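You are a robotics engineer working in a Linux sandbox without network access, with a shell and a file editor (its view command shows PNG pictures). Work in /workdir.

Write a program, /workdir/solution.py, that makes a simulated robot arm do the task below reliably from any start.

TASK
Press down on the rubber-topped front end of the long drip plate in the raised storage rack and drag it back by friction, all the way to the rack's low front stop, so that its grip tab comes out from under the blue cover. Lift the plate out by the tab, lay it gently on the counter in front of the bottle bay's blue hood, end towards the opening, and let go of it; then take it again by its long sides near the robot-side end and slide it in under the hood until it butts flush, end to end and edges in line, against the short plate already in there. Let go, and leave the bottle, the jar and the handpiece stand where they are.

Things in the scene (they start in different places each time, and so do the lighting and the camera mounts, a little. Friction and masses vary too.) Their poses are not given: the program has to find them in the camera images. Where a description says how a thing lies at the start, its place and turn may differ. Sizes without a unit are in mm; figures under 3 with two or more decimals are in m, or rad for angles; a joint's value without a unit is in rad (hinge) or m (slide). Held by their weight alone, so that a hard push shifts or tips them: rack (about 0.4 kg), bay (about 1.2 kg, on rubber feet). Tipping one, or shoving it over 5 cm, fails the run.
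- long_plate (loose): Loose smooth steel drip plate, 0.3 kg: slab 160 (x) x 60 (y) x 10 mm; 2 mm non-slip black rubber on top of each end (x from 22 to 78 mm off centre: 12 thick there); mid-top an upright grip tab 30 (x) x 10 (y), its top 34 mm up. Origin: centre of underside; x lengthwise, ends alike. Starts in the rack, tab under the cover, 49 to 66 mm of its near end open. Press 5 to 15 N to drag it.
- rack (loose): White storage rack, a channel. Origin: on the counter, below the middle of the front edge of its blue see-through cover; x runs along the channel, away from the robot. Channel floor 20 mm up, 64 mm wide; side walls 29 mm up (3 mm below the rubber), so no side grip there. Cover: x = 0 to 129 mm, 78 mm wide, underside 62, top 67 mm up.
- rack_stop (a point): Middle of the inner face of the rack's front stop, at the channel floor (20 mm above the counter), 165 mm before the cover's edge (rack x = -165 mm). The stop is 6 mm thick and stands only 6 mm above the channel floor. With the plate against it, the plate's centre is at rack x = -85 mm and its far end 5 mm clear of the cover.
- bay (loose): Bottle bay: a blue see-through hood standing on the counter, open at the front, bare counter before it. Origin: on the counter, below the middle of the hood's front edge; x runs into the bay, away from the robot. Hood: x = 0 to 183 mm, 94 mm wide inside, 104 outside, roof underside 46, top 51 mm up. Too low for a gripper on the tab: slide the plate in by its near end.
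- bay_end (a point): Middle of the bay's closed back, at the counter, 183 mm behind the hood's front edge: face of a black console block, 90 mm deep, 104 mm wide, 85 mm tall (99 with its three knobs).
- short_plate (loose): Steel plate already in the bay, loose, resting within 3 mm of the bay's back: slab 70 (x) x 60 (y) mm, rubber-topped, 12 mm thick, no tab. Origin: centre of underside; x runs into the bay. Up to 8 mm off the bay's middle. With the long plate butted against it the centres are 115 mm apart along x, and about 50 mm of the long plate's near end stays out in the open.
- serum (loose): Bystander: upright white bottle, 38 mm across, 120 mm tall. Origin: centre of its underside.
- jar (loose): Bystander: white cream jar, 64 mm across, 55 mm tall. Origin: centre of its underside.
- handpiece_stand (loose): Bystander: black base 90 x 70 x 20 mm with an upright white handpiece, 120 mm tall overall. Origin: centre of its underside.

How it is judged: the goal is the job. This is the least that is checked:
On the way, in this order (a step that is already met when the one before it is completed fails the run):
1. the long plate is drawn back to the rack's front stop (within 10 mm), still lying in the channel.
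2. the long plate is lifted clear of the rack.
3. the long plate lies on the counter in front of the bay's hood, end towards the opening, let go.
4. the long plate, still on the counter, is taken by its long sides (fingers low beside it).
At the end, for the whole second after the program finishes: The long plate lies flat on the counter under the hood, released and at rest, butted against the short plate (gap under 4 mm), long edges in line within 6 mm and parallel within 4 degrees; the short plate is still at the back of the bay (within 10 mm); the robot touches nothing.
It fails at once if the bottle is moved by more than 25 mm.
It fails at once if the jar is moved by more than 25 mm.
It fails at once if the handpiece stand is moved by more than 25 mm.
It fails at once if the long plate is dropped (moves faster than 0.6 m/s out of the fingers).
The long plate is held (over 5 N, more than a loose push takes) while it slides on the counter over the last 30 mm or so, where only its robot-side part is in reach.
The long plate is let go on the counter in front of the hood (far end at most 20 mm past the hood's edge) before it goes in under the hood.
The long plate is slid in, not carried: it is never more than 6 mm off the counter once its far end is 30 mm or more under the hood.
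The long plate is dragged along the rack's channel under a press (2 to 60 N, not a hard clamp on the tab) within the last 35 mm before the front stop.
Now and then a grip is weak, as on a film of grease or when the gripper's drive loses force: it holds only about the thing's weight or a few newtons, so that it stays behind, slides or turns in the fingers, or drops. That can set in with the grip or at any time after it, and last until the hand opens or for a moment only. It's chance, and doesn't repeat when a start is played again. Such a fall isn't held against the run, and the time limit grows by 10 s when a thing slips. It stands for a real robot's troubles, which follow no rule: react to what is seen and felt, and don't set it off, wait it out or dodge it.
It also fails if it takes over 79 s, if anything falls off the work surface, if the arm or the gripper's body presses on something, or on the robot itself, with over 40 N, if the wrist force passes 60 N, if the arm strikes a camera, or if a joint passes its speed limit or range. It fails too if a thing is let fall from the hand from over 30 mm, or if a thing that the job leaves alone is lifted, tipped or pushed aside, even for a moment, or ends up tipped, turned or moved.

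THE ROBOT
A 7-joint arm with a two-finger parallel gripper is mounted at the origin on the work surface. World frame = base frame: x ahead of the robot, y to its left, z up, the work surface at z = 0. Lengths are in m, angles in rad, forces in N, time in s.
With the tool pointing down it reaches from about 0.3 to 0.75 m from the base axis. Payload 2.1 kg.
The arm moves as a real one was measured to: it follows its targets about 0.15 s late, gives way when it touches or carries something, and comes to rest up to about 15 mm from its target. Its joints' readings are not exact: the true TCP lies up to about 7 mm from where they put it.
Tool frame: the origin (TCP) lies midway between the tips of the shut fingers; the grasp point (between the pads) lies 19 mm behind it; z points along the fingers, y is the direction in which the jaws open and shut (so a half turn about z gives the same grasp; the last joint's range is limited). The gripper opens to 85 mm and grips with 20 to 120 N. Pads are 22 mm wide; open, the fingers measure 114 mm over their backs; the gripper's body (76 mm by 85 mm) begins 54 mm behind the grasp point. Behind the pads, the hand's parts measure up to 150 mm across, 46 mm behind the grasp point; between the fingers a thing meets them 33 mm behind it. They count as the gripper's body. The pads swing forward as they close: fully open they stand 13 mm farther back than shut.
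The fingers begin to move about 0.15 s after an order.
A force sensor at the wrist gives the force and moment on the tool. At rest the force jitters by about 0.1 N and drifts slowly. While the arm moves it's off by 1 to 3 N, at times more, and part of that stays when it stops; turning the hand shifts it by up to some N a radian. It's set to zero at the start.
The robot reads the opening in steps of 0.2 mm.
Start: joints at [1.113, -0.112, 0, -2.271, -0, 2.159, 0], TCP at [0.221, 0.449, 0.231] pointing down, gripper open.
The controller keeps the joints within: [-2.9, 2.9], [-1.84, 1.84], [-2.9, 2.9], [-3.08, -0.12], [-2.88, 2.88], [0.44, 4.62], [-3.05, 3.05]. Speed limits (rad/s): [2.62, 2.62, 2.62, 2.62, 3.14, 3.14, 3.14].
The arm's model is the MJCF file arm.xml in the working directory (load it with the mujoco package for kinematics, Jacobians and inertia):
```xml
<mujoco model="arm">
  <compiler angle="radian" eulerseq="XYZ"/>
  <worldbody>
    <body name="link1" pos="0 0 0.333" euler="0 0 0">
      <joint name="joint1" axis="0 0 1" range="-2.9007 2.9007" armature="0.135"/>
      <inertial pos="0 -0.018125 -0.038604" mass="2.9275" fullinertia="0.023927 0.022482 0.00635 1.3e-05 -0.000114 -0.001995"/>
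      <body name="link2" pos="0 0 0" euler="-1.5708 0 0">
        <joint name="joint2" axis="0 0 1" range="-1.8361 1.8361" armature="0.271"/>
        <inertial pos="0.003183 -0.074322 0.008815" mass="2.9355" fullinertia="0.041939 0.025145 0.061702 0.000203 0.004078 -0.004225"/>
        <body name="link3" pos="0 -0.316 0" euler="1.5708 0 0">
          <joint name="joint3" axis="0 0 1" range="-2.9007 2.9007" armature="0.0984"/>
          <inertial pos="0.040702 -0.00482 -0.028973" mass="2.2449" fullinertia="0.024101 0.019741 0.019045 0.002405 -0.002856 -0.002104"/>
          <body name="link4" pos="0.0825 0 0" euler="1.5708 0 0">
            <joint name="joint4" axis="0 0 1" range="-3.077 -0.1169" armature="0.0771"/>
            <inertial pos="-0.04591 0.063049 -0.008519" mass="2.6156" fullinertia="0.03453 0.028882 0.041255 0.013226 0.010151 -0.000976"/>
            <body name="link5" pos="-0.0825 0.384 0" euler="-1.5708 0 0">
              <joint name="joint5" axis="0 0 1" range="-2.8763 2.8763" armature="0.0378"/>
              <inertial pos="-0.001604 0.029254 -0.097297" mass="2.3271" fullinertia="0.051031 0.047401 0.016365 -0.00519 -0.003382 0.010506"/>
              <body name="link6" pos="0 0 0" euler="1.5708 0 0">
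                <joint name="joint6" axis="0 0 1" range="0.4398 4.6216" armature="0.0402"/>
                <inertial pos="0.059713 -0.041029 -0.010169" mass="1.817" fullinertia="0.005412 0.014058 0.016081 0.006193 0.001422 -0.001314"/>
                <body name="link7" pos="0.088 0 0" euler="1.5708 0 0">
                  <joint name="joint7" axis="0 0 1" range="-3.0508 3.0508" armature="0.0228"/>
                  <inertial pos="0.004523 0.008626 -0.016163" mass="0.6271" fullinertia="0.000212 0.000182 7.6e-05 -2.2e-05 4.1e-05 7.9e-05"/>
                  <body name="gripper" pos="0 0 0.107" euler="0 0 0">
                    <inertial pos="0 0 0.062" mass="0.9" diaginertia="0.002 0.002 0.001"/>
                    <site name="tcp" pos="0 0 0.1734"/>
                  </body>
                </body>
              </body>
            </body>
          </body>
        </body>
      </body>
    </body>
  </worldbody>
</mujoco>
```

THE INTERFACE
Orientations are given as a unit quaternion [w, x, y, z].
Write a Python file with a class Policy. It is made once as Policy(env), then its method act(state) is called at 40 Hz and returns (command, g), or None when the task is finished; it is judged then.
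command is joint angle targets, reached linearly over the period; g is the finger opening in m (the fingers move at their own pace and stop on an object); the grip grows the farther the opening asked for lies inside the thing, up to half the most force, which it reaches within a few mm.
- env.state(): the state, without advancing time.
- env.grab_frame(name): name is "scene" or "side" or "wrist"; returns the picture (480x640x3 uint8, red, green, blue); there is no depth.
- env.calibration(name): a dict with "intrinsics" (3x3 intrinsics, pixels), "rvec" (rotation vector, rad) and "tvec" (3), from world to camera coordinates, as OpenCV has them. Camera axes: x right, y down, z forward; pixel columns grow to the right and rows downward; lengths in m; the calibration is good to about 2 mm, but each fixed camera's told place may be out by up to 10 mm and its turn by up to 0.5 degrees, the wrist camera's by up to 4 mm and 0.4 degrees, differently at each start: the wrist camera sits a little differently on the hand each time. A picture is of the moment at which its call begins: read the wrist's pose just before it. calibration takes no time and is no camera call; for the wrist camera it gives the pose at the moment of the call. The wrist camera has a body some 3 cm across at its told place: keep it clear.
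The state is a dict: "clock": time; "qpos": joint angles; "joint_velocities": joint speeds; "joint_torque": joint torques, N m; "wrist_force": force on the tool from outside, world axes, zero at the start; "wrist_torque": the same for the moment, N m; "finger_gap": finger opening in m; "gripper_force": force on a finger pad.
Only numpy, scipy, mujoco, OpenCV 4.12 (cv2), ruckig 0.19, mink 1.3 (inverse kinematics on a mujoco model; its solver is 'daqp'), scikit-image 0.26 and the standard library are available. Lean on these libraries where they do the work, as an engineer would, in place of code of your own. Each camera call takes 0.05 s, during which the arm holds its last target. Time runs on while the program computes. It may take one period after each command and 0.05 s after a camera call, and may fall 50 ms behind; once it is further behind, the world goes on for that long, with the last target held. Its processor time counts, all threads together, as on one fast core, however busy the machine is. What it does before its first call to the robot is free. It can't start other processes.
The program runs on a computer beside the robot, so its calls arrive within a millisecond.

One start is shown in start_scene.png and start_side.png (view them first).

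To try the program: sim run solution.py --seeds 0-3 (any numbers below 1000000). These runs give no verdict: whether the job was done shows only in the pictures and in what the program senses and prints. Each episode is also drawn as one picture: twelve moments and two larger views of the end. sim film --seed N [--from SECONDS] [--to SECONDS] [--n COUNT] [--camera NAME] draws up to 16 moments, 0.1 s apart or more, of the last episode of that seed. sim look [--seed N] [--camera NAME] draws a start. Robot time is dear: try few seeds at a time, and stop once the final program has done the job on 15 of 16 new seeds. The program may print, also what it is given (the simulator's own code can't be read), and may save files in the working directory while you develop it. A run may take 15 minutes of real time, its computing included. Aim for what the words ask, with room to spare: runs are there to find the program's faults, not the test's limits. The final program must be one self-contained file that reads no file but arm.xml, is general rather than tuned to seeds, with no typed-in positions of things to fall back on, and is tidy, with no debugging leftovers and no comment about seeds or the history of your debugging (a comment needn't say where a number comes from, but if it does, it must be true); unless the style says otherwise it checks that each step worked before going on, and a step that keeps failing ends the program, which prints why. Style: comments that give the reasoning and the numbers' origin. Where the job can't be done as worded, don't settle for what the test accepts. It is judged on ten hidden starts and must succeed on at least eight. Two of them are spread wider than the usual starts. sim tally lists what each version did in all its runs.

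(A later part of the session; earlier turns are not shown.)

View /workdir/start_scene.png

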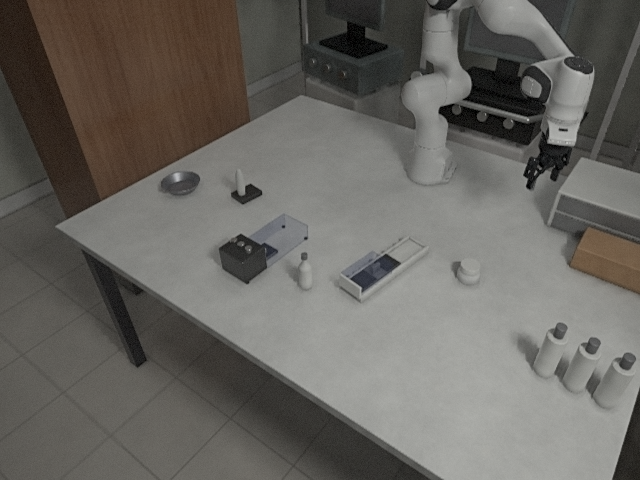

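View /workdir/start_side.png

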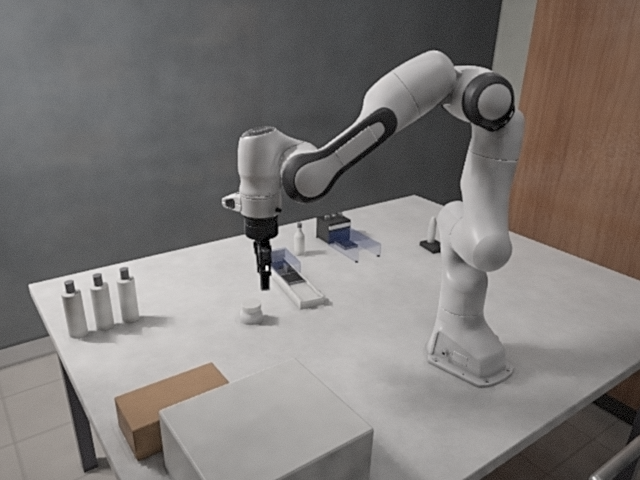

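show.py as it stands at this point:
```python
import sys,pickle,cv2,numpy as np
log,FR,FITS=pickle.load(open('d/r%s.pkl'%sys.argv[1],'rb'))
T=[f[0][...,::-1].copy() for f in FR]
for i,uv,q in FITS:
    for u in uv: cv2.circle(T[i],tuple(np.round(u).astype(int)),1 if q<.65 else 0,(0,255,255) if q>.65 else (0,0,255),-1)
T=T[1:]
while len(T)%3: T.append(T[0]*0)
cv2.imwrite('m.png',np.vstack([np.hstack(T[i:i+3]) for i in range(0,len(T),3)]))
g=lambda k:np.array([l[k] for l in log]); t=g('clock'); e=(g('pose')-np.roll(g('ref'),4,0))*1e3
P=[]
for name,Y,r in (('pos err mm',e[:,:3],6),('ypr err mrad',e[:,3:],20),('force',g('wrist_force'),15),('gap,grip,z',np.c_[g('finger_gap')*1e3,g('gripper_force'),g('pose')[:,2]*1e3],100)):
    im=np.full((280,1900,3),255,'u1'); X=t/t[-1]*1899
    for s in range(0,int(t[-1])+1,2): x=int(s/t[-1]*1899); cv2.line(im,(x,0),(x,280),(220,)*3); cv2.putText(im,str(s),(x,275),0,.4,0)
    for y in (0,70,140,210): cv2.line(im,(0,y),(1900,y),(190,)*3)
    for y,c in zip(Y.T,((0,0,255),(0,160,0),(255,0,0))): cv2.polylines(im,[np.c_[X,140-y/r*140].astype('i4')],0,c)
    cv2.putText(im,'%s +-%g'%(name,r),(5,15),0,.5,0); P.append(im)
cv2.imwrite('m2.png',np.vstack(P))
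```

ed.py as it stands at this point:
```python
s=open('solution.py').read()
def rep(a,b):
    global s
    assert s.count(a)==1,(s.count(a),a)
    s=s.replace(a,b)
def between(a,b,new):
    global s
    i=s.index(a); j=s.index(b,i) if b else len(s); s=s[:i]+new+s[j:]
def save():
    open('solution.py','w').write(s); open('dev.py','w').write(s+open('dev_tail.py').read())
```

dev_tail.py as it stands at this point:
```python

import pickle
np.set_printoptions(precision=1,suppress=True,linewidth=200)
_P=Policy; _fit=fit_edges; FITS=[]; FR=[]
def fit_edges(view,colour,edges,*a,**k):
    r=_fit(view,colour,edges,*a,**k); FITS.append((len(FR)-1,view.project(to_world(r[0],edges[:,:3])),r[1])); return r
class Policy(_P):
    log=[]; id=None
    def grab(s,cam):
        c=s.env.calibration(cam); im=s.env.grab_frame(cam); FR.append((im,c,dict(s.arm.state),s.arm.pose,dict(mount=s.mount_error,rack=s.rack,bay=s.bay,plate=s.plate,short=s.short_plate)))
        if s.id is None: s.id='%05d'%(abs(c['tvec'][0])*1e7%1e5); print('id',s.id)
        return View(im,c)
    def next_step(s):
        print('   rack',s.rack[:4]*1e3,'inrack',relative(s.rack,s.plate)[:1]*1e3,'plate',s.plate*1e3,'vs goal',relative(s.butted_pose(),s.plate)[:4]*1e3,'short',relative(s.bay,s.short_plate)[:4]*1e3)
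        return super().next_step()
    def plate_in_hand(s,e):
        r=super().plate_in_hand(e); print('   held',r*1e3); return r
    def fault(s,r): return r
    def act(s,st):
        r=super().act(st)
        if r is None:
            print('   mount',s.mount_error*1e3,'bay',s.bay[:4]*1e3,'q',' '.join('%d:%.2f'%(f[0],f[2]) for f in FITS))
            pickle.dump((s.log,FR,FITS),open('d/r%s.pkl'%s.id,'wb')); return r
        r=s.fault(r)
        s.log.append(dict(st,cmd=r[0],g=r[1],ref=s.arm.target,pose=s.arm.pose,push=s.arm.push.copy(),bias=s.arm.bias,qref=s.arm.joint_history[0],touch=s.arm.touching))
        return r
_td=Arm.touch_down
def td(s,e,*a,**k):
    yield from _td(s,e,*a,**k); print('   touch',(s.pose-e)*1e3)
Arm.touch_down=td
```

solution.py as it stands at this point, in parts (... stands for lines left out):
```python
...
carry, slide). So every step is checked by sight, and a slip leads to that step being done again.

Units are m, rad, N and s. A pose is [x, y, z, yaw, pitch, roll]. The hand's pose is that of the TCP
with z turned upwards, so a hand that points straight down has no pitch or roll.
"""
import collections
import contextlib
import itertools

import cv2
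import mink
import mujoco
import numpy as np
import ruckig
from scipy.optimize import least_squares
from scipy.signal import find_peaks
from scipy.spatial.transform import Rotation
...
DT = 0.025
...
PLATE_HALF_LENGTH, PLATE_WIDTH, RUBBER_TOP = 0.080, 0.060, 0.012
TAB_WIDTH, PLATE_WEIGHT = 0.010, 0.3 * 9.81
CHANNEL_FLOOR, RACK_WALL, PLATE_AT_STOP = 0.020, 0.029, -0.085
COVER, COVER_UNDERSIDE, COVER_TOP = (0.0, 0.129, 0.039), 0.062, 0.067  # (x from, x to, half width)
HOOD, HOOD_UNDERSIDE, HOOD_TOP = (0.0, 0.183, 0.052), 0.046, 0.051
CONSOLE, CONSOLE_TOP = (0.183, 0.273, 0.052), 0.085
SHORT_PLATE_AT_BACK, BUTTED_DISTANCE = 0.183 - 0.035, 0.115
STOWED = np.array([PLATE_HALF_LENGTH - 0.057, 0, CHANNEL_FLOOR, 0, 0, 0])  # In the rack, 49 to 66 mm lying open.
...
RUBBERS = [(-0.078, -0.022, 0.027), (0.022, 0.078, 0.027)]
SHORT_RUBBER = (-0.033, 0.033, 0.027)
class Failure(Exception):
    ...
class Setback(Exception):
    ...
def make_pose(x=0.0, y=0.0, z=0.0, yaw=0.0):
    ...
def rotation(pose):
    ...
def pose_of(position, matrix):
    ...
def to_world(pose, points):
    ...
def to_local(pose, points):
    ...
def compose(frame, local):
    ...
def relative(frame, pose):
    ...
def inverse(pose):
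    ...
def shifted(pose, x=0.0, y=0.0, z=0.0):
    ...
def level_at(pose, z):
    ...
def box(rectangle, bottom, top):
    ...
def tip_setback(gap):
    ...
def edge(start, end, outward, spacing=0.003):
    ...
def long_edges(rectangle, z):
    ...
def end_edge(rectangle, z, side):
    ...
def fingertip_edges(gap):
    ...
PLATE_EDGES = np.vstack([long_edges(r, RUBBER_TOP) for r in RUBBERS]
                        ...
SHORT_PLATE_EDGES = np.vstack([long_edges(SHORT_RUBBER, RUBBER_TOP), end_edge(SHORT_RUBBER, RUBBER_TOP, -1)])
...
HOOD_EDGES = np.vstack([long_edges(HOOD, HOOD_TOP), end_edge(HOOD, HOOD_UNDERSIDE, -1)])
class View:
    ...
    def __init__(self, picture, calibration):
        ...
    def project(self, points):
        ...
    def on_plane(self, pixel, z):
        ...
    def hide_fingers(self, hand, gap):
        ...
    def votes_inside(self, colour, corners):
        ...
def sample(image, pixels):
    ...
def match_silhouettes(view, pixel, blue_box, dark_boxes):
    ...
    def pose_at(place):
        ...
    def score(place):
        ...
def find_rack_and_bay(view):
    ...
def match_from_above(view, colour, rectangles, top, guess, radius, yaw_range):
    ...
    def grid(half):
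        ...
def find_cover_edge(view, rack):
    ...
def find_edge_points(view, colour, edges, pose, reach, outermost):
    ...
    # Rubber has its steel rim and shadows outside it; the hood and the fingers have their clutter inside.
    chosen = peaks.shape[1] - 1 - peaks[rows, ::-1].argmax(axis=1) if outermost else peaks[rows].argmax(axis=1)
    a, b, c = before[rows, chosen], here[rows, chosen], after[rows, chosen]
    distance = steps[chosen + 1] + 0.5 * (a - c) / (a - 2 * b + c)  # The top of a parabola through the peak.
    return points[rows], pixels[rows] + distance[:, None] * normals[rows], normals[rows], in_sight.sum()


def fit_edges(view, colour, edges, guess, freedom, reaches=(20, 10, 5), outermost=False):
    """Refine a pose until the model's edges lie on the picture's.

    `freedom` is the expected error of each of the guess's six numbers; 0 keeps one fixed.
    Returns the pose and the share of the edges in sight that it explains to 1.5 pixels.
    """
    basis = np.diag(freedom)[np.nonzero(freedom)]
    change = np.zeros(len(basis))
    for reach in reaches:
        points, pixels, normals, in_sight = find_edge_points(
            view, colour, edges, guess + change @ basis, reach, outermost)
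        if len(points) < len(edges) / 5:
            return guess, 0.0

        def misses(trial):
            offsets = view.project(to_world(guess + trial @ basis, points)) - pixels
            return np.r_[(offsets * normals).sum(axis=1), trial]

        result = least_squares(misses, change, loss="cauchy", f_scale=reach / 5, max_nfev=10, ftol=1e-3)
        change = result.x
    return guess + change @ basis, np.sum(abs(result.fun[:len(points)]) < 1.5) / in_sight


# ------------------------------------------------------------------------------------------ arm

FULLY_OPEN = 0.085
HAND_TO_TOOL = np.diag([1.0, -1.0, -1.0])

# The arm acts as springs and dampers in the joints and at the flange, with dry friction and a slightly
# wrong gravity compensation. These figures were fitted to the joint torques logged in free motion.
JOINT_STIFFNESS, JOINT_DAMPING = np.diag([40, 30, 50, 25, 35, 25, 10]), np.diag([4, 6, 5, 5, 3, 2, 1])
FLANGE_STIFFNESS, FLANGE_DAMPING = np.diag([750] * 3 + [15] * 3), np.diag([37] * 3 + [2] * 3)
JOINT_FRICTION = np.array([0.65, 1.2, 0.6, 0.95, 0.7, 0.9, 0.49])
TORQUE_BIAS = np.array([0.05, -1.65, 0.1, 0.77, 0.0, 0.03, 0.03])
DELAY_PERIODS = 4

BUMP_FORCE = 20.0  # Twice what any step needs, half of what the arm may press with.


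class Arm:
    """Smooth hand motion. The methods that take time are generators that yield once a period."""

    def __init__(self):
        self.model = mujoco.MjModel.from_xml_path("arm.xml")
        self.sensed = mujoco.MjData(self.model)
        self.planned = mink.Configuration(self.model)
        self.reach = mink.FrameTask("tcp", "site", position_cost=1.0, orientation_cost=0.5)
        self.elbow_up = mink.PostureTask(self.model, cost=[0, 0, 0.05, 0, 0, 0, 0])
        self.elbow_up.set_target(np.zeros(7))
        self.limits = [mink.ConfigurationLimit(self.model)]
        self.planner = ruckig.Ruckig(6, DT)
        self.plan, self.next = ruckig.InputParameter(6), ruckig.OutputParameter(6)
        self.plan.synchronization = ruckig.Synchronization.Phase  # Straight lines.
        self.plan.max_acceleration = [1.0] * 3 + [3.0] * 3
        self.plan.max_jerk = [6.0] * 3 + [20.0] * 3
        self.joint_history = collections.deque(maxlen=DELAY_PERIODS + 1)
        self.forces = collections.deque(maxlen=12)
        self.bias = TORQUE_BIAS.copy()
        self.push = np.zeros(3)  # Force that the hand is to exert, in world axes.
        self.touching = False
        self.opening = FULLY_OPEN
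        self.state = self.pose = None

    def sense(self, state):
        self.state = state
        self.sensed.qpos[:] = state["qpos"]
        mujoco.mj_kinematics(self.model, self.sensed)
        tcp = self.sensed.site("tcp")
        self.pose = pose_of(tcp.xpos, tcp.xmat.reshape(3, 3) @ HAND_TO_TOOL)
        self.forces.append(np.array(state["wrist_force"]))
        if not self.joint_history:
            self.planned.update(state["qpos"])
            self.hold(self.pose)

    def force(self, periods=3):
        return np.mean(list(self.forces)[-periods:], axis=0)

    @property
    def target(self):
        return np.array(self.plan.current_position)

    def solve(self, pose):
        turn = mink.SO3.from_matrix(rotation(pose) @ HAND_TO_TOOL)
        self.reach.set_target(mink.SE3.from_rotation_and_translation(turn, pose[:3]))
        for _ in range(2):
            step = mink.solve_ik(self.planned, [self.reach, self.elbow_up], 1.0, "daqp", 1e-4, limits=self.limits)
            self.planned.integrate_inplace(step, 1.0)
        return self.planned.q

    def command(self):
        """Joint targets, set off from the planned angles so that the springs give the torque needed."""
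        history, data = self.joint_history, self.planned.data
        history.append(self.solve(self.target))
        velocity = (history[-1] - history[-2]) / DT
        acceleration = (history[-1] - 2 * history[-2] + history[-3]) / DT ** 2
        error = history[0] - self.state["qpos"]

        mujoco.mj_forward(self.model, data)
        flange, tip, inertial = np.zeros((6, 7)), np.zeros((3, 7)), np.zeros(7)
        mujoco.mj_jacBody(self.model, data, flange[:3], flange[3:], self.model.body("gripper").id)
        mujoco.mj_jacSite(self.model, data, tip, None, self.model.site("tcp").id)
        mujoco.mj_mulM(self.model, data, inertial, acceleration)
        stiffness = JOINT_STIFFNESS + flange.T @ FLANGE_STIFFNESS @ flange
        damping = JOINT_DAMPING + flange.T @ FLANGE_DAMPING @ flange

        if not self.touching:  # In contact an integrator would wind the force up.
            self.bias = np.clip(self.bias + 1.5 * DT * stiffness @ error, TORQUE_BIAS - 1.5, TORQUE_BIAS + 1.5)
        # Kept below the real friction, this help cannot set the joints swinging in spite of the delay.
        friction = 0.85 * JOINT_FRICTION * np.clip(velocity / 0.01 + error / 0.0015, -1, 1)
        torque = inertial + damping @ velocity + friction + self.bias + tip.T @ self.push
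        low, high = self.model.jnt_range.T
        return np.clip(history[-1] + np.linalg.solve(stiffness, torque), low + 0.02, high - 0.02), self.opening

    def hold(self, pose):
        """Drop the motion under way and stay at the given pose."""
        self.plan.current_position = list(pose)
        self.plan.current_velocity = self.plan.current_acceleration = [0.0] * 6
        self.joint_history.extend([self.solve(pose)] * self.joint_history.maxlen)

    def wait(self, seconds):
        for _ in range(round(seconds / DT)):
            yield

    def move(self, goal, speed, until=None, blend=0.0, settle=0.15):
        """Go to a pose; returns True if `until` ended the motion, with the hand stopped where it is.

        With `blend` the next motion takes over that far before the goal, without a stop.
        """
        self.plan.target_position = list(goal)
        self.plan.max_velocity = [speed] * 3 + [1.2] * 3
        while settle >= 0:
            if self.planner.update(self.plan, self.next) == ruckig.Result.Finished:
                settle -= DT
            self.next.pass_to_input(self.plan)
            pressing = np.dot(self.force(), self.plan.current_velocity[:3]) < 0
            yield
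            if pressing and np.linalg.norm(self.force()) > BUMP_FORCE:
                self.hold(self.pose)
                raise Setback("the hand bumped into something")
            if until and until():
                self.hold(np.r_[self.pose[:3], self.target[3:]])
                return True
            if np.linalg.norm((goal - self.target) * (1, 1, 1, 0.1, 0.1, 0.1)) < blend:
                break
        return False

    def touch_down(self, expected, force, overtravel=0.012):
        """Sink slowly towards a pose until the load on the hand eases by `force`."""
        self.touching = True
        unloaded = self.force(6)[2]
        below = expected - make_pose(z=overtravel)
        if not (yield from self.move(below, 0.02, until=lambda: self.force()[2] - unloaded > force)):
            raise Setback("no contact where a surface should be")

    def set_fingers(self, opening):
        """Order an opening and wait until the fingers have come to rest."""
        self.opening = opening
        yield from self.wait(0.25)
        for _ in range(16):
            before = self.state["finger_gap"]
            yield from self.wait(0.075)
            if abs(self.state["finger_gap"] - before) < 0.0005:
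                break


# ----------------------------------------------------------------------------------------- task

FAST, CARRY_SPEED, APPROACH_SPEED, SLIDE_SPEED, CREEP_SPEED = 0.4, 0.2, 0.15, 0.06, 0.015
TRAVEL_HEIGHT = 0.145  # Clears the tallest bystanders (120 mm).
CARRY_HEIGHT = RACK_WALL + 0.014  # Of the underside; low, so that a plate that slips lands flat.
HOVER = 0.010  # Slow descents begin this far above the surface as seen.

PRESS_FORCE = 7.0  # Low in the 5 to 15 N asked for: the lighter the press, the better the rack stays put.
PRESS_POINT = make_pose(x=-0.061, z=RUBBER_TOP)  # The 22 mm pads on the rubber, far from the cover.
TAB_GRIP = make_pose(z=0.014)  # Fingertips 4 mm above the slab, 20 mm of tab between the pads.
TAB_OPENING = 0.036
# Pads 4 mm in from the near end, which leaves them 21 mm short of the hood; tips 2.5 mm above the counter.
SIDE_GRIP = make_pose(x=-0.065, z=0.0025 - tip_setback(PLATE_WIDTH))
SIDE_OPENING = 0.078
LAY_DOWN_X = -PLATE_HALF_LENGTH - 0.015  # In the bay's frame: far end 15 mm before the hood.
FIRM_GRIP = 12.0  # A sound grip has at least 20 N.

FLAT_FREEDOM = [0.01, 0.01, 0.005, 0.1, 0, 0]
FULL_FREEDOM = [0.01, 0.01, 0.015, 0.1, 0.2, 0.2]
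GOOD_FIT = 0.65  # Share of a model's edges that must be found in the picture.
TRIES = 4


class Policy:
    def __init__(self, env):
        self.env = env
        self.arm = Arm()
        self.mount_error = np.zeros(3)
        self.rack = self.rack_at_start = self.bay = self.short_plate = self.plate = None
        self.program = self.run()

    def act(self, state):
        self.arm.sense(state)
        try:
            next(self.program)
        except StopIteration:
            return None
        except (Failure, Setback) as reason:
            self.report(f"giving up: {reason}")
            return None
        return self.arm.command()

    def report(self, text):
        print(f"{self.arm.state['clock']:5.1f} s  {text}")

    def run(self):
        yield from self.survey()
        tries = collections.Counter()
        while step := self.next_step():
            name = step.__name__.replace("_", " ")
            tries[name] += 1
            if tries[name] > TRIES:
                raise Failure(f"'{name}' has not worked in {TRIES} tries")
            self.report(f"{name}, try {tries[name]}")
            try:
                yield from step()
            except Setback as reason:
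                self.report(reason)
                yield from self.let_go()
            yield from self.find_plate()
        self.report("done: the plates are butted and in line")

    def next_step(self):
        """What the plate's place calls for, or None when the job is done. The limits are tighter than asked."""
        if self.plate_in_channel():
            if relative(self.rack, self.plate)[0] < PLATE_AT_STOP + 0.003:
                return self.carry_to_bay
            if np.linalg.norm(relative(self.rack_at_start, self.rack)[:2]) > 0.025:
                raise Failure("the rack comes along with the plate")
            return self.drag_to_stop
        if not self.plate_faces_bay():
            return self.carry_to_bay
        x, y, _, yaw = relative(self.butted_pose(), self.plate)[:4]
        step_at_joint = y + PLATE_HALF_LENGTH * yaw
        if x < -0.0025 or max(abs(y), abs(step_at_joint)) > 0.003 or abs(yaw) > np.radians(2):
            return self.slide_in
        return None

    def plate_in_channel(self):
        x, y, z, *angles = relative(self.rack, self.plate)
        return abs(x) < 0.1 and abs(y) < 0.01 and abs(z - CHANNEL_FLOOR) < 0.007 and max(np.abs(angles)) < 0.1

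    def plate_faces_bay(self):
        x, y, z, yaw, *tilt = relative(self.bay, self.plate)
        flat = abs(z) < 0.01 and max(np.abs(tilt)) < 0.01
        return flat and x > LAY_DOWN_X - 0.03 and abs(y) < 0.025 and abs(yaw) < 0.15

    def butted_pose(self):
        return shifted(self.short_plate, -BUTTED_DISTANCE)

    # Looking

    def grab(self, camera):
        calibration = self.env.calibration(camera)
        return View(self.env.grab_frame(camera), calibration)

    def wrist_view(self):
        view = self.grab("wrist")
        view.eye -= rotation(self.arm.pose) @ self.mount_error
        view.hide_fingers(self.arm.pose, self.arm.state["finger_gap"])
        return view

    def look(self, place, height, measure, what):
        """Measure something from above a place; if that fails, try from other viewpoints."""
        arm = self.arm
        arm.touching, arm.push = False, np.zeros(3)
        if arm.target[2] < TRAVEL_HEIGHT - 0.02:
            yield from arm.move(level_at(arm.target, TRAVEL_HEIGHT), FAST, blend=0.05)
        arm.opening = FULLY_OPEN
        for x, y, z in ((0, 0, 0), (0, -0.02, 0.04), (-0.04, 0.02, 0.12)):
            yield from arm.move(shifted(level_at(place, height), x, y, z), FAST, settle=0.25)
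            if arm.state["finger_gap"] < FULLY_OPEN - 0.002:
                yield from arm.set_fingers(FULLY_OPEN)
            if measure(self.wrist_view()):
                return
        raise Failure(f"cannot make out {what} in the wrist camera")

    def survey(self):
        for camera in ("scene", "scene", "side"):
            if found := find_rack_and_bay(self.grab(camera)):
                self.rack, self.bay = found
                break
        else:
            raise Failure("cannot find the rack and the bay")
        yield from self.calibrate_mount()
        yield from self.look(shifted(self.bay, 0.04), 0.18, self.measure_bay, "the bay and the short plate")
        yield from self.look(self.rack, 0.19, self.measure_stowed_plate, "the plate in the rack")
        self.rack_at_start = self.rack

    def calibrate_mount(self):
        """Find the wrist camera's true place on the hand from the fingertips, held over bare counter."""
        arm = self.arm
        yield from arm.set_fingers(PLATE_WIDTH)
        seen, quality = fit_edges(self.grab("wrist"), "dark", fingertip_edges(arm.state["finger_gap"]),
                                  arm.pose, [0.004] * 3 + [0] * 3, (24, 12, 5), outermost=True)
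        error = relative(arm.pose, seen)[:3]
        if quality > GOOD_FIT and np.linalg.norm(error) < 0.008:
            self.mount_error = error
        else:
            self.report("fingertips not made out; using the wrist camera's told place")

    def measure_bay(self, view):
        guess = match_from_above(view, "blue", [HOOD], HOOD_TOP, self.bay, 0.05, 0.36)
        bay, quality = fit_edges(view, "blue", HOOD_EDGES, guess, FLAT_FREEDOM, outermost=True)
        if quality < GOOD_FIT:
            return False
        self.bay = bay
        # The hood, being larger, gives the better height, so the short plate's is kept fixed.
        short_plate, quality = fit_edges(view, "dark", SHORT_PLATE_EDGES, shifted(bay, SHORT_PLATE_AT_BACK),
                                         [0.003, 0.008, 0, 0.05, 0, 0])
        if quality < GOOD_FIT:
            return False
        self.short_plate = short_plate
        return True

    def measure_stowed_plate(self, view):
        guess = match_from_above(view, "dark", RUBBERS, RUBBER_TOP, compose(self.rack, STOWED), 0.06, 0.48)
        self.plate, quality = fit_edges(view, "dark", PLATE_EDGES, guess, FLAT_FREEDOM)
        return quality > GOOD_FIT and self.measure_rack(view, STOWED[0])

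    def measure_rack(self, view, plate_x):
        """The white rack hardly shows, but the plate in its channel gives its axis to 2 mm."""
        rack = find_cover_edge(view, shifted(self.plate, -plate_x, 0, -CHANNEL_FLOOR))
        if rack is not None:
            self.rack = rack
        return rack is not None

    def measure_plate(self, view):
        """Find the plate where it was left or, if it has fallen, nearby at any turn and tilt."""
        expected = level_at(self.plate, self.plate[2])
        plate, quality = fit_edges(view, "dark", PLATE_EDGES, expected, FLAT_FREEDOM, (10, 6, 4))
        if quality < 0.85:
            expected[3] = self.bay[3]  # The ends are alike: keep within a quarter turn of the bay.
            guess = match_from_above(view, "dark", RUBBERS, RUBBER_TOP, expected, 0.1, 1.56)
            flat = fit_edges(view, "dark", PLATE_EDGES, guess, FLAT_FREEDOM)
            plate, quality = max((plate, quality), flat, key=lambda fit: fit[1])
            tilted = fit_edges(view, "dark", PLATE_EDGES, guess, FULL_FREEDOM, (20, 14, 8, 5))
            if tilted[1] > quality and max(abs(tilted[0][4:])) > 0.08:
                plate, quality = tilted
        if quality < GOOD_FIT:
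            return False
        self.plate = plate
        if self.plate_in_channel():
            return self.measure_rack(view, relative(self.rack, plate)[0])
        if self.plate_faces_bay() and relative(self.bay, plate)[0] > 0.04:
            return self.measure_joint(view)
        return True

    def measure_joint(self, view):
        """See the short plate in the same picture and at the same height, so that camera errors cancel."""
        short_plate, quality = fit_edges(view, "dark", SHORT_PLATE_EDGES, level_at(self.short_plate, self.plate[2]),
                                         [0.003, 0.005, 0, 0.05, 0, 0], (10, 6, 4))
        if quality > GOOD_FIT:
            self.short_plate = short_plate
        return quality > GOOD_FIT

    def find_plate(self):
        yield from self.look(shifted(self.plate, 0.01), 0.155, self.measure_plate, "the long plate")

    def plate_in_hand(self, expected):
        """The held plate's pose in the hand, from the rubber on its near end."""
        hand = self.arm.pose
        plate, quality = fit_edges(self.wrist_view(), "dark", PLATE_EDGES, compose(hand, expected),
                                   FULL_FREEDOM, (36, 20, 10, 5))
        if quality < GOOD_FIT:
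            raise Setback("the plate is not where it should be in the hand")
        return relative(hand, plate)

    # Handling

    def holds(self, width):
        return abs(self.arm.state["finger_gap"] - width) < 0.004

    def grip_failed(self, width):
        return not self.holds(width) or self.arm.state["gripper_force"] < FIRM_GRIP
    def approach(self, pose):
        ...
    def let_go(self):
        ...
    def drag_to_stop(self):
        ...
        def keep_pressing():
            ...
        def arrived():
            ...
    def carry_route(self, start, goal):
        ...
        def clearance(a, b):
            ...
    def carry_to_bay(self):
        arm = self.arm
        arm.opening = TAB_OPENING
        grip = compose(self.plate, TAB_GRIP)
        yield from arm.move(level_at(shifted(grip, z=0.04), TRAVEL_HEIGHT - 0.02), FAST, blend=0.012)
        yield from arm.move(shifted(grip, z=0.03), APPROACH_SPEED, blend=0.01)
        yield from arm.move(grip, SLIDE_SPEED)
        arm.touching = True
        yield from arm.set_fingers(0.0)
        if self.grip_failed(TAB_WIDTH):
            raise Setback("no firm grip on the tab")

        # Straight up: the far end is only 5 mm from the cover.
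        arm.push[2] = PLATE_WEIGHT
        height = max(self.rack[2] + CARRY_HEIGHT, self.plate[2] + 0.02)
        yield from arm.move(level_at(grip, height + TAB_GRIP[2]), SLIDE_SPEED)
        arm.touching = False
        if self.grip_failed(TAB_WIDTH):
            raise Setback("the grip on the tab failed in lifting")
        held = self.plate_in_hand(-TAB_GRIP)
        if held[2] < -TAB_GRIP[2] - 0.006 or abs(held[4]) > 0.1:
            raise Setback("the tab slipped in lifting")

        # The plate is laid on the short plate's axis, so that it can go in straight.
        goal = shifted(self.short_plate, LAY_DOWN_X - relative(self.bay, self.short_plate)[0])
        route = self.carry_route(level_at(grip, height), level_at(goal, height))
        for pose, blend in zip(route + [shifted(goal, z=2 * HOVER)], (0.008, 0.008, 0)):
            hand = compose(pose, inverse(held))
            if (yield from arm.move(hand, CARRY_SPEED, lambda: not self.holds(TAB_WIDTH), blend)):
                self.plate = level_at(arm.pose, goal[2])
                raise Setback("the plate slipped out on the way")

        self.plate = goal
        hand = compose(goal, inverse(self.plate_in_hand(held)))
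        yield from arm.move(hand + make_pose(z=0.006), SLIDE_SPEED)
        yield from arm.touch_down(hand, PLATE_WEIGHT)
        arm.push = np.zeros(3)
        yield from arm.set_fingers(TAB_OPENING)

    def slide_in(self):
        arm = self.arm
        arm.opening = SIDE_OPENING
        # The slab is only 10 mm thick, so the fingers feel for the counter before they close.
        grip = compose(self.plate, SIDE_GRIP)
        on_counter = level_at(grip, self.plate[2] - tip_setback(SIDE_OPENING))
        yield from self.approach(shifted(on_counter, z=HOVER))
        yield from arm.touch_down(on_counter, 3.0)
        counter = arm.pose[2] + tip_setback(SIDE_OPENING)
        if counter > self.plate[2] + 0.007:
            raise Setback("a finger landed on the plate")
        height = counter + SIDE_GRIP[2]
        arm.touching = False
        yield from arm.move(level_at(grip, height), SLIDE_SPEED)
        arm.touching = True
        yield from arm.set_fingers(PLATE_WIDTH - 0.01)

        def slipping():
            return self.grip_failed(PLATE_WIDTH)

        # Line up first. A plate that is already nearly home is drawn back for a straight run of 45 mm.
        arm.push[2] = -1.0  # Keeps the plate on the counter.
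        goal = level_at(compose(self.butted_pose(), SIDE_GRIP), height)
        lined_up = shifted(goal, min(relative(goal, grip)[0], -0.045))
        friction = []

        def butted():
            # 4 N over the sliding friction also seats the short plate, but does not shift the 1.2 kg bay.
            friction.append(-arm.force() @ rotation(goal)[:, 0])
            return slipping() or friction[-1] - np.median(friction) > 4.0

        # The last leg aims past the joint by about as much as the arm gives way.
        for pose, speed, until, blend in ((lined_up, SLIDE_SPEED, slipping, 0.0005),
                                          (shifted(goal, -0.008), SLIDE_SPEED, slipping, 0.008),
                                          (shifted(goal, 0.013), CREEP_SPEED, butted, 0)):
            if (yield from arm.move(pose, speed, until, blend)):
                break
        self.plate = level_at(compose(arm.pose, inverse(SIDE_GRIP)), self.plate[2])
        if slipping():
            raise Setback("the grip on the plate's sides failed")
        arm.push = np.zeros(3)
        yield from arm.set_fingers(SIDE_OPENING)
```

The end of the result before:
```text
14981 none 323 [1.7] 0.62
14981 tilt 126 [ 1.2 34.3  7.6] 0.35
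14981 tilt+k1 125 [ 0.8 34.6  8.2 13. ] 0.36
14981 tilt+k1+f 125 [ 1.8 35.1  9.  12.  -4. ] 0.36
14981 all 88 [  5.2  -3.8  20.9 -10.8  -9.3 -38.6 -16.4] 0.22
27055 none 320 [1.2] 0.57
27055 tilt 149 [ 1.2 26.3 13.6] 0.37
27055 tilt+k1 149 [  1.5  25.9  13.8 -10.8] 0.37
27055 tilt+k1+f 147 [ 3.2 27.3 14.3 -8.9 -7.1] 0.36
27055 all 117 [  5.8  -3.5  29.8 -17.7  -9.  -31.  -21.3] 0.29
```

```bash
cd /workdir; python - <<'E'
from ed import *
rep("        self.mount_error = np.zeros(3)\n","        self.mount_error, self.sight_tilt = np.zeros(3), np.zeros(3)  # Both in the hand's frame.\n")
rep('''        view.eye -= rotation(self.arm.pose) @ self.mount_error
        view.hide_fingers(self.arm.pose, ''','''        hand = self.arm.pose
        # Turning the camera about the TCP leaves the fingertips where they were seen.
        tilt = Rotation.from_rotvec(rotation(hand) @ self.sight_tilt).as_matrix()
        view.eye = hand[:3] + tilt @ (view.eye - to_world(hand, self.mount_error))
        view.turn = view.turn @ tilt.T
        view.hide_fingers(hand, ''')
rep('''        yield from self.look(shifted(self.bay, 0.04), 0.18, self.measure_bay, "the bay and the short plate")
''','''        yield from self.calibrate_tilt()
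        yield from self.look(shifted(self.bay, 0.06), 0.135, self.measure_bay, "the short plate")
''')
between("    def measure_bay","        # The hood, being",'''    def calibrate_tilt(self):
        """Errors of the mount and of the joint readings tilt the line of sight, so that a thing seems
        to wander as the camera sinks. The hood, seen from two heights, tells by how much."""
        sightings = []
        for height in (0.27, 0.135):
            yield from self.look(shifted(self.bay, 0.06), height, self.measure_hood, "the bay's hood")
            sightings.append(np.r_[self.bay[:2], self.arm.pose[2]])
        x, y, rise = (sightings[0] - sightings[1]) @ rotation(self.bay)
        self.sight_tilt = np.clip(np.array([-y, x, 0]) / rise, -0.05, 0.05)

    def measure_hood(self, view):
        guess = match_from_above(view, "blue", [HOOD], HOOD_TOP, level_at(self.bay, 0), 0.06, 0.36)
        bay, quality = fit_edges(view, "blue", HOOD_EDGES, guess, FLAT_FREEDOM, outermost=True)
        if quality > GOOD_FIT:
            self.bay = bay
        return quality > GOOD_FIT

    def measure_bay(self, view):
        if not self.measure_hood(view):
            return False
''')
rep("shifted(bay, SHORT_PLATE_AT_BACK)","shifted(self.bay, SHORT_PLATE_AT_BACK)")
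rep("relative(self.bay, plate)[0] > 0.04","relative(self.butted_pose(), plate)[0] > -0.015")
rep("outermost=False):","outermost=False, least_seen=0.35):")
rep('''    Returns the pose and the share of the edges in sight that it explains to 1.5 pixels.
''','''    Returns the pose and the share of the edges in sight that it explains to 1.5 pixels; that
    share counts as 0 if under `least_seen` of all the edges were found.
''')
rep('''    return guess + change @ basis, np.sum(abs(result.fun[:len(points)]) < 1.5) / in_sight''','''    explained = np.sum(abs(result.fun[:len(points)]) < 1.5)
    return guess + change @ basis, explained / in_sight if len(points) >= least_seen * len(edges) else 0.0''')
between("        expected = level_at(self.plate, self.plate[2])","        if quality < GOOD_FIT:\n            return False\n        self.plate = plate",'''        # One rubber alone is nearly square and leaves the turn open, so both must be seen.
        fit = functools.partial(fit_edges, view, "dark", PLATE_EDGES, least_seen=0.7)
        expected = level_at(self.plate, self.plate[2])
        plate, quality = fit(expected, FLAT_FREEDOM, (10, 6, 4))
        if quality < 0.85:
            expected[3] = self.bay[3]  # The ends are alike: keep within a quarter turn of the bay.
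            guess = match_from_above(view, "dark", RUBBERS, RUBBER_TOP, expected, 0.14, 1.56)
            plate, quality = max((plate, quality), fit(guess, FLAT_FREEDOM), key=lambda result: result[1])
            tilted, tilted_quality = fit(guess, FULL_FREEDOM, (20, 14, 8, 5))
            if tilted_quality > quality and max(abs(tilted[4:])) > 0.09:  # Level plates show up to 0.05.
                plate, quality = tilted, tilted_quality
''')
rep("import itertools","import functools\nimport itertools")
rep("((0, 0, 0), (0, -0.02, 0.04), (-0.04, 0.02, 0.12))","((0, 0, 0), (-0.01, -0.02, 0.07), (-0.02, 0.02, 0.16))")
rep("FIRM_GRIP = 12.0  # A sound grip has at least 20 N.","FIRM_GRIP = 35.0  # A sound grip reads about 60 N, half of the gripper's most.")
rep('''        return flat and x > LAY_DOWN_X - 0.03 and abs(y) < 0.025 and abs(yaw) < 0.15
''','''        under_hood = x + PLATE_HALF_LENGTH * np.cos(yaw) > 0 and abs(y) < HOOD[2]
        return flat and (under_hood or (x > LAY_DOWN_X - 0.03 and abs(y) < 0.02 and abs(yaw) < 0.1))
''')
# arm
rep('''        if not self.touching:  # In contact an integrator would wind the force up.
            self.bias = np.clip(self.bias + 1.5 * DT * stiffness @ error, TORQUE_BIAS - 1.5, TORQUE_BIAS + 1.5)
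''','''        drift = error
        if self.touching:
            # An integrator would wind up the force downwards or lengthwise, so it only steers.
            steering = np.array([np.r_[rotation(self.target)[:, 1], 0, 0, 0], [0, 0, 0, 0, 0, 1]])
            drift = np.linalg.pinv(tip) @ steering.T @ steering @ tip @ error
        self.bias = np.clip(self.bias + 1.5 * DT * stiffness @ drift, TORQUE_BIAS - 1.5, TORQUE_BIAS + 1.5)
''')
rep("np.zeros((6, 7)), np.zeros((3, 7))","np.zeros((6, 7)), np.zeros((6, 7))")
rep("data, tip, None,","data, tip[:3], tip[3:],")
rep("tip.T @ self.push","tip[:3].T @ self.push")
rep('''    def set_fingers(self, opening):
        """Order an opening and wait until the fingers have come to rest."""
        self.opening = opening
''','''    def set_fingers(self, opening, speed=0.2):
        """Order an opening and wait until the fingers have come to rest."""
        for order in np.arange(self.opening, opening, np.copysign(speed * DT, opening - self.opening)):
            self.opening = order
            yield
        self.opening = opening
''')
rep("arm.set_fingers(0.0)","arm.set_fingers(0.0, CLOSING_SPEED)")
rep("arm.set_fingers(PLATE_WIDTH - 0.01)","arm.set_fingers(PLATE_WIDTH - 0.01, CLOSING_SPEED)")
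rep("SIDE_OPENING = 0.078\n","SIDE_OPENING = 0.078\nCLOSING_SPEED = 0.05  # At their own pace the fingers would knock the plate askew.\n")
rep('''        # Line up first.''','''        if slipping():
            raise Setback("no firm grip on the plate's sides")
        held = self.plate_in_side_grip()

        # Line up first.''')
rep("compose(self.butted_pose(), SIDE_GRIP)","compose(self.butted_pose(), inverse(held))")
rep("compose(arm.pose, inverse(SIDE_GRIP))","compose(arm.pose, held)")
rep('''            return slipping() or friction[-1] - np.median(friction) > 4.0''','''            overshot = relative(goal, arm.pose)[0] > 0.007  # The pads are sliding on towards the hood.
            return slipping() or overshot or friction[-1] - np.median(friction) > 4.0''')
rep('''    # Handling
''','''    def plate_in_side_grip(self):
        """The plate's pose in the hand, from its near edge. The soft pads do not square it up."""
        hand = self.arm.pose
        near_edge = end_edge(RUBBERS[0], RUBBER_TOP, -1)
        near_edge[:, :3] = to_local(SIDE_GRIP, near_edge[:, :3])  # The plate turns about the pads.
        seen, quality = fit_edges(self.wrist_view(), "dark", near_edge, hand, [0.005, 0, 0, 0.05, 0, 0])
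        return compose(relative(hand, seen if quality > GOOD_FIT else hand), inverse(SIDE_GRIP))

    # Handling
''')
rep('''        for pose, blend in zip(route''','''
        def in_trouble():
            # With a weakened grip the plate is set down as soon as there is bare counter under it.
            off_rack = abs(relative(self.rack, arm.pose)[1]) > COVER[2] + PLATE_WIDTH
            return self.grip_failed(TAB_WIDTH) if off_rack else not self.holds(TAB_WIDTH)

        for pose, blend in zip(route''')
rep("lambda: not self.holds(TAB_WIDTH), blend","in_trouble, blend")
rep('''                raise Setback("the plate slipped out on the way")''','''                raise Setback("the grip on the tab failed on the way")''')
t=open('dev_tail.py').read()
t=t.replace("dict(mount=s.mount_error,","dict(mount=s.mount_error,tilt=s.sight_tilt,").replace("s.mount_error*1e3,","s.mount_error*1e3,'tilt',s.sight_tilt[:2]*1e3,")
t=t.replace("    def fault","    def plate_in_side_grip(s):\n        r=super().plate_in_side_grip(); print('   side',r[:4]*1e3); return r\n    def fault")
open('dev_tail.py','w').write(t)
save()
E
sim run dev.py --seeds 0,2,3; python show.py 14981
```

View /workdir/m.png

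```text
seed 0: ran (33.32 s)
  peaks (forces smoothed over 0.04 s; joint_speed as a share of its limit): {'wrist_N': 11.58, 'joint_speed': 0.48}
  printed:
    id 14981
       rack [ 659.8  159.7    2.2 -219.1] inrack [30.] plate [ 689.1  153.2   22.2 -219.1    0.     0. ] vs goal [  66.3  198.9   20.2 -294. ] short [145.    3.9   0.   10.4]
      5.9 s  drag to stop, try 1
       touch [-0.3 -0.   0.1  0.4  1.1  0.3]
       rack [ 658.9  160.3   -0.4 -220.3] inrack [-86.4] plate [ 574.6  179.2   19.6 -220.3    0.     0. ] vs goal [ -45.9  233.4   17.7 -295.2] short [145.    3.9   0.   10.4]
     12.8 s  carry to bay, try 1
       held [ -1.9  -0.  -13.5   1.  -15.5  25.9]
       held [ -1.9  -0.1 -13.5   0.5 -16.7  20.8]
       touch [-0.   0.3 -1.6 -1.7  0.5 -1. ]
       rack [ 658.9  160.3   -0.4 -220.3] inrack [-93.7] plate [513.9 -58.5  -0.6  69.1   0.    0. ] vs goal [-124.3    0.9   -2.5   -5.7] short [145.    3.9   0.   10.4]
     22.2 s  slide in, try 1
       touch [ 0.2  0.   1.9  0.7  0.7 -0.2]
       side [ 62.8  -0.7   2.6 -12.6]
       rack [ 658.9  160.3   -0.4 -220.3] inrack [27.9] plate [640.7 -48.6  -0.4  79.7   0.    0. ] vs goal [-0.3  1.9  0.   0.1] short [148.2   3.9  -2.3  15.2]
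     32.0 s  done: the plates are butted and in line
       mount [4.  1.4 1.8] tilt [37.2 -1.3] bay [608.1 -54.8   1.9  64.4] q 1:1.00 2:0.98 3:0.96 4:0.97 4:1.00 5:0.92 6:0.89 7:1.00 8:1.00 9:0.97 10:1.00 11:0.88 11:1.00
seed 2: ran (41.93 s, 0.06 s of it while the program computed)
  peaks (forces smoothed over 0.04 s; joint_speed as a share of its limit): {'wrist_N': 10.23, 'joint_speed': 0.51}
  printed:
    id 93963
       rack [ 621.8  132.9    1.  -197.5] inrack [25.] plate [ 646.3  128.    21.  -197.5    0.     0. ] vs goal [-32.8 248.1  19.1  -1.2] short [145.7  -0.8   0.   14.5]
      6.2 s  drag to stop, try 1
       touch [-0.2  0.1  1.1  1.3  0.5  0. ]
       rack [ 622.8  132.8   -0.5 -197.6] inrack [-86.9] plate [ 537.6  149.9   19.5 -197.6    0.     0. ] vs goal [-143.6  248.3   17.6   -1.3] short [145.7  -0.8   0.   14.5]
     12.9 s  carry to bay, try 1
       held [ -1.5  -0.1 -13.9  -3.2  -3.6  19.5]
       held [ -1.6  -0.  -13.9  -3.3  -3.6  23.4]
       touch [-0.3  0.2 -2.1  0.5  1.1  0. ]
       rack [ 622.8  132.8   -0.5 -197.6] inrack [-68.] plate [ 507.4  -96.8   -0.5 -202.     0.     0. ] vs goal [-125.1    0.5   -2.3   -5.8] short [145.7  -0.8   0.   14.5]
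     22.3 s  slide in, try 1
       touch [ 0.1 -0.5  1.8  1.   0.8 -0.5]
       side [62.  -1.3  2.6 -9.9]
       rack [ 622.8  132.8   -0.5 -197.6] inrack [59.4] plate [ 632.8 -119.9    0.1 -192.5    0.     0. ] vs goal [-0.1  2.8  0.   2.9] short [148.2  -1.2  -1.8  15.5]
     31.9 s  slide in, try 2
       touch [-0.2 -0.3  2.1  0.6  0.7 -0.3]
       side [ 61.8  -1.3   2.6 -10.3]
       rack [ 622.8  132.8   -0.5 -197.6] inrack [59.8] plate [ 633.1 -120.5   -0.1 -195.     0.     0. ] vs goal [-0.3  1.9  0.   4.1] short [148.7  -1.2  -2.   11.6]
     40.6 s  done: the plates are butted and in line
       mount [ 4.8  0.7 -0.1] tilt [26.  -1.4] bay [ 600.5 -112.8    1.9 -210.8] q 1:1.00 2:1.00 3:0.95 4:0.96 4:1.00 5:0.96 6:0.88 7:1.00 8:1.00 9:0.97 10:1.00 11:0.92 11:1.00 12:1.00 13:0.94 13:1.00
seed 3: ran (32.72 s)
  peaks (forces smoothed over 0.04 s; joint_speed as a share of its limit): {'wrist_N': 10.76, 'joint_speed': 0.37}
  printed:
    id 74148
       rack [ 633.8 -127.3   -3.6    5.1] inrack [14.] plate [ 647.8 -127.2   16.4    5.1    0.     0. ] vs goal [ 111.6 -259.    18.3  179.8] short [145.1   4.1   0.  -12.2]
      5.7 s  drag to stop, try 1
       touch [-0.2  0.2  5.5 -0.9  1.1 -0.1]
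       rack [ 633.8 -126.7   -3.5    5.6] inrack [-86.2] plate [ 547.7 -127.2   16.5    5.6    0.     0. ] vs goal [  12.9 -276.3   18.3  180.3] short [145.1   4.1   0.  -12.2]
     11.9 s  carry to bay, try 1
       held [  1.5  -0.9 -15.2   3.4   4.7  36.4]
       held [  1.5  -1.1 -15.6   1.7  10.7  32.9]
       touch [-0.5  0.1 -0.8  0.2  1.8  1.7]
       rack [ 633.8 -126.7   -3.5    5.6] inrack [-171.8] plate [ 460.4  170.    -4.  -180.5    0.     0. ] vs goal [-124.7    1.1   -2.1   -5.8] short [145.1   4.1   0.  -12.2]
     21.9 s  slide in, try 1
       touch [-0.2 -0.4  5.   1.1  0.8 -0.6]
       side [ 60.9  -1.5   2.6 -11.4]
       rack [ 633.8 -126.7   -3.5    5.6] inrack [-46.6] plate [ 585.7  147.4   -4.  -163.6    0.     0. ] vs goal [-0.1  1.6  0.   5.8] short [147.8   3.8  -2.1  -6.9]
     31.4 s  done: the plates are butted and in line
       mount [0.1 1.5 5.7] tilt [29.6 16.3] bay [ 552.4  146.7   -1.9 -162.6] q 1:0.82 2:1.00 3:1.00 4:0.99 4:0.92 5:1.00 6:1.00 7:1.00 8:0.99 9:1.00 10:0.82 11:0.91 11:0.93
seed 0 drawn, picture: /workdir/pics/film_21_0.png
seed 2 drawn, picture: /workdir/pics/film_21_2.png
seed 3 drawn, picture: /workdir/pics/film_21_3.png
3 run
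```

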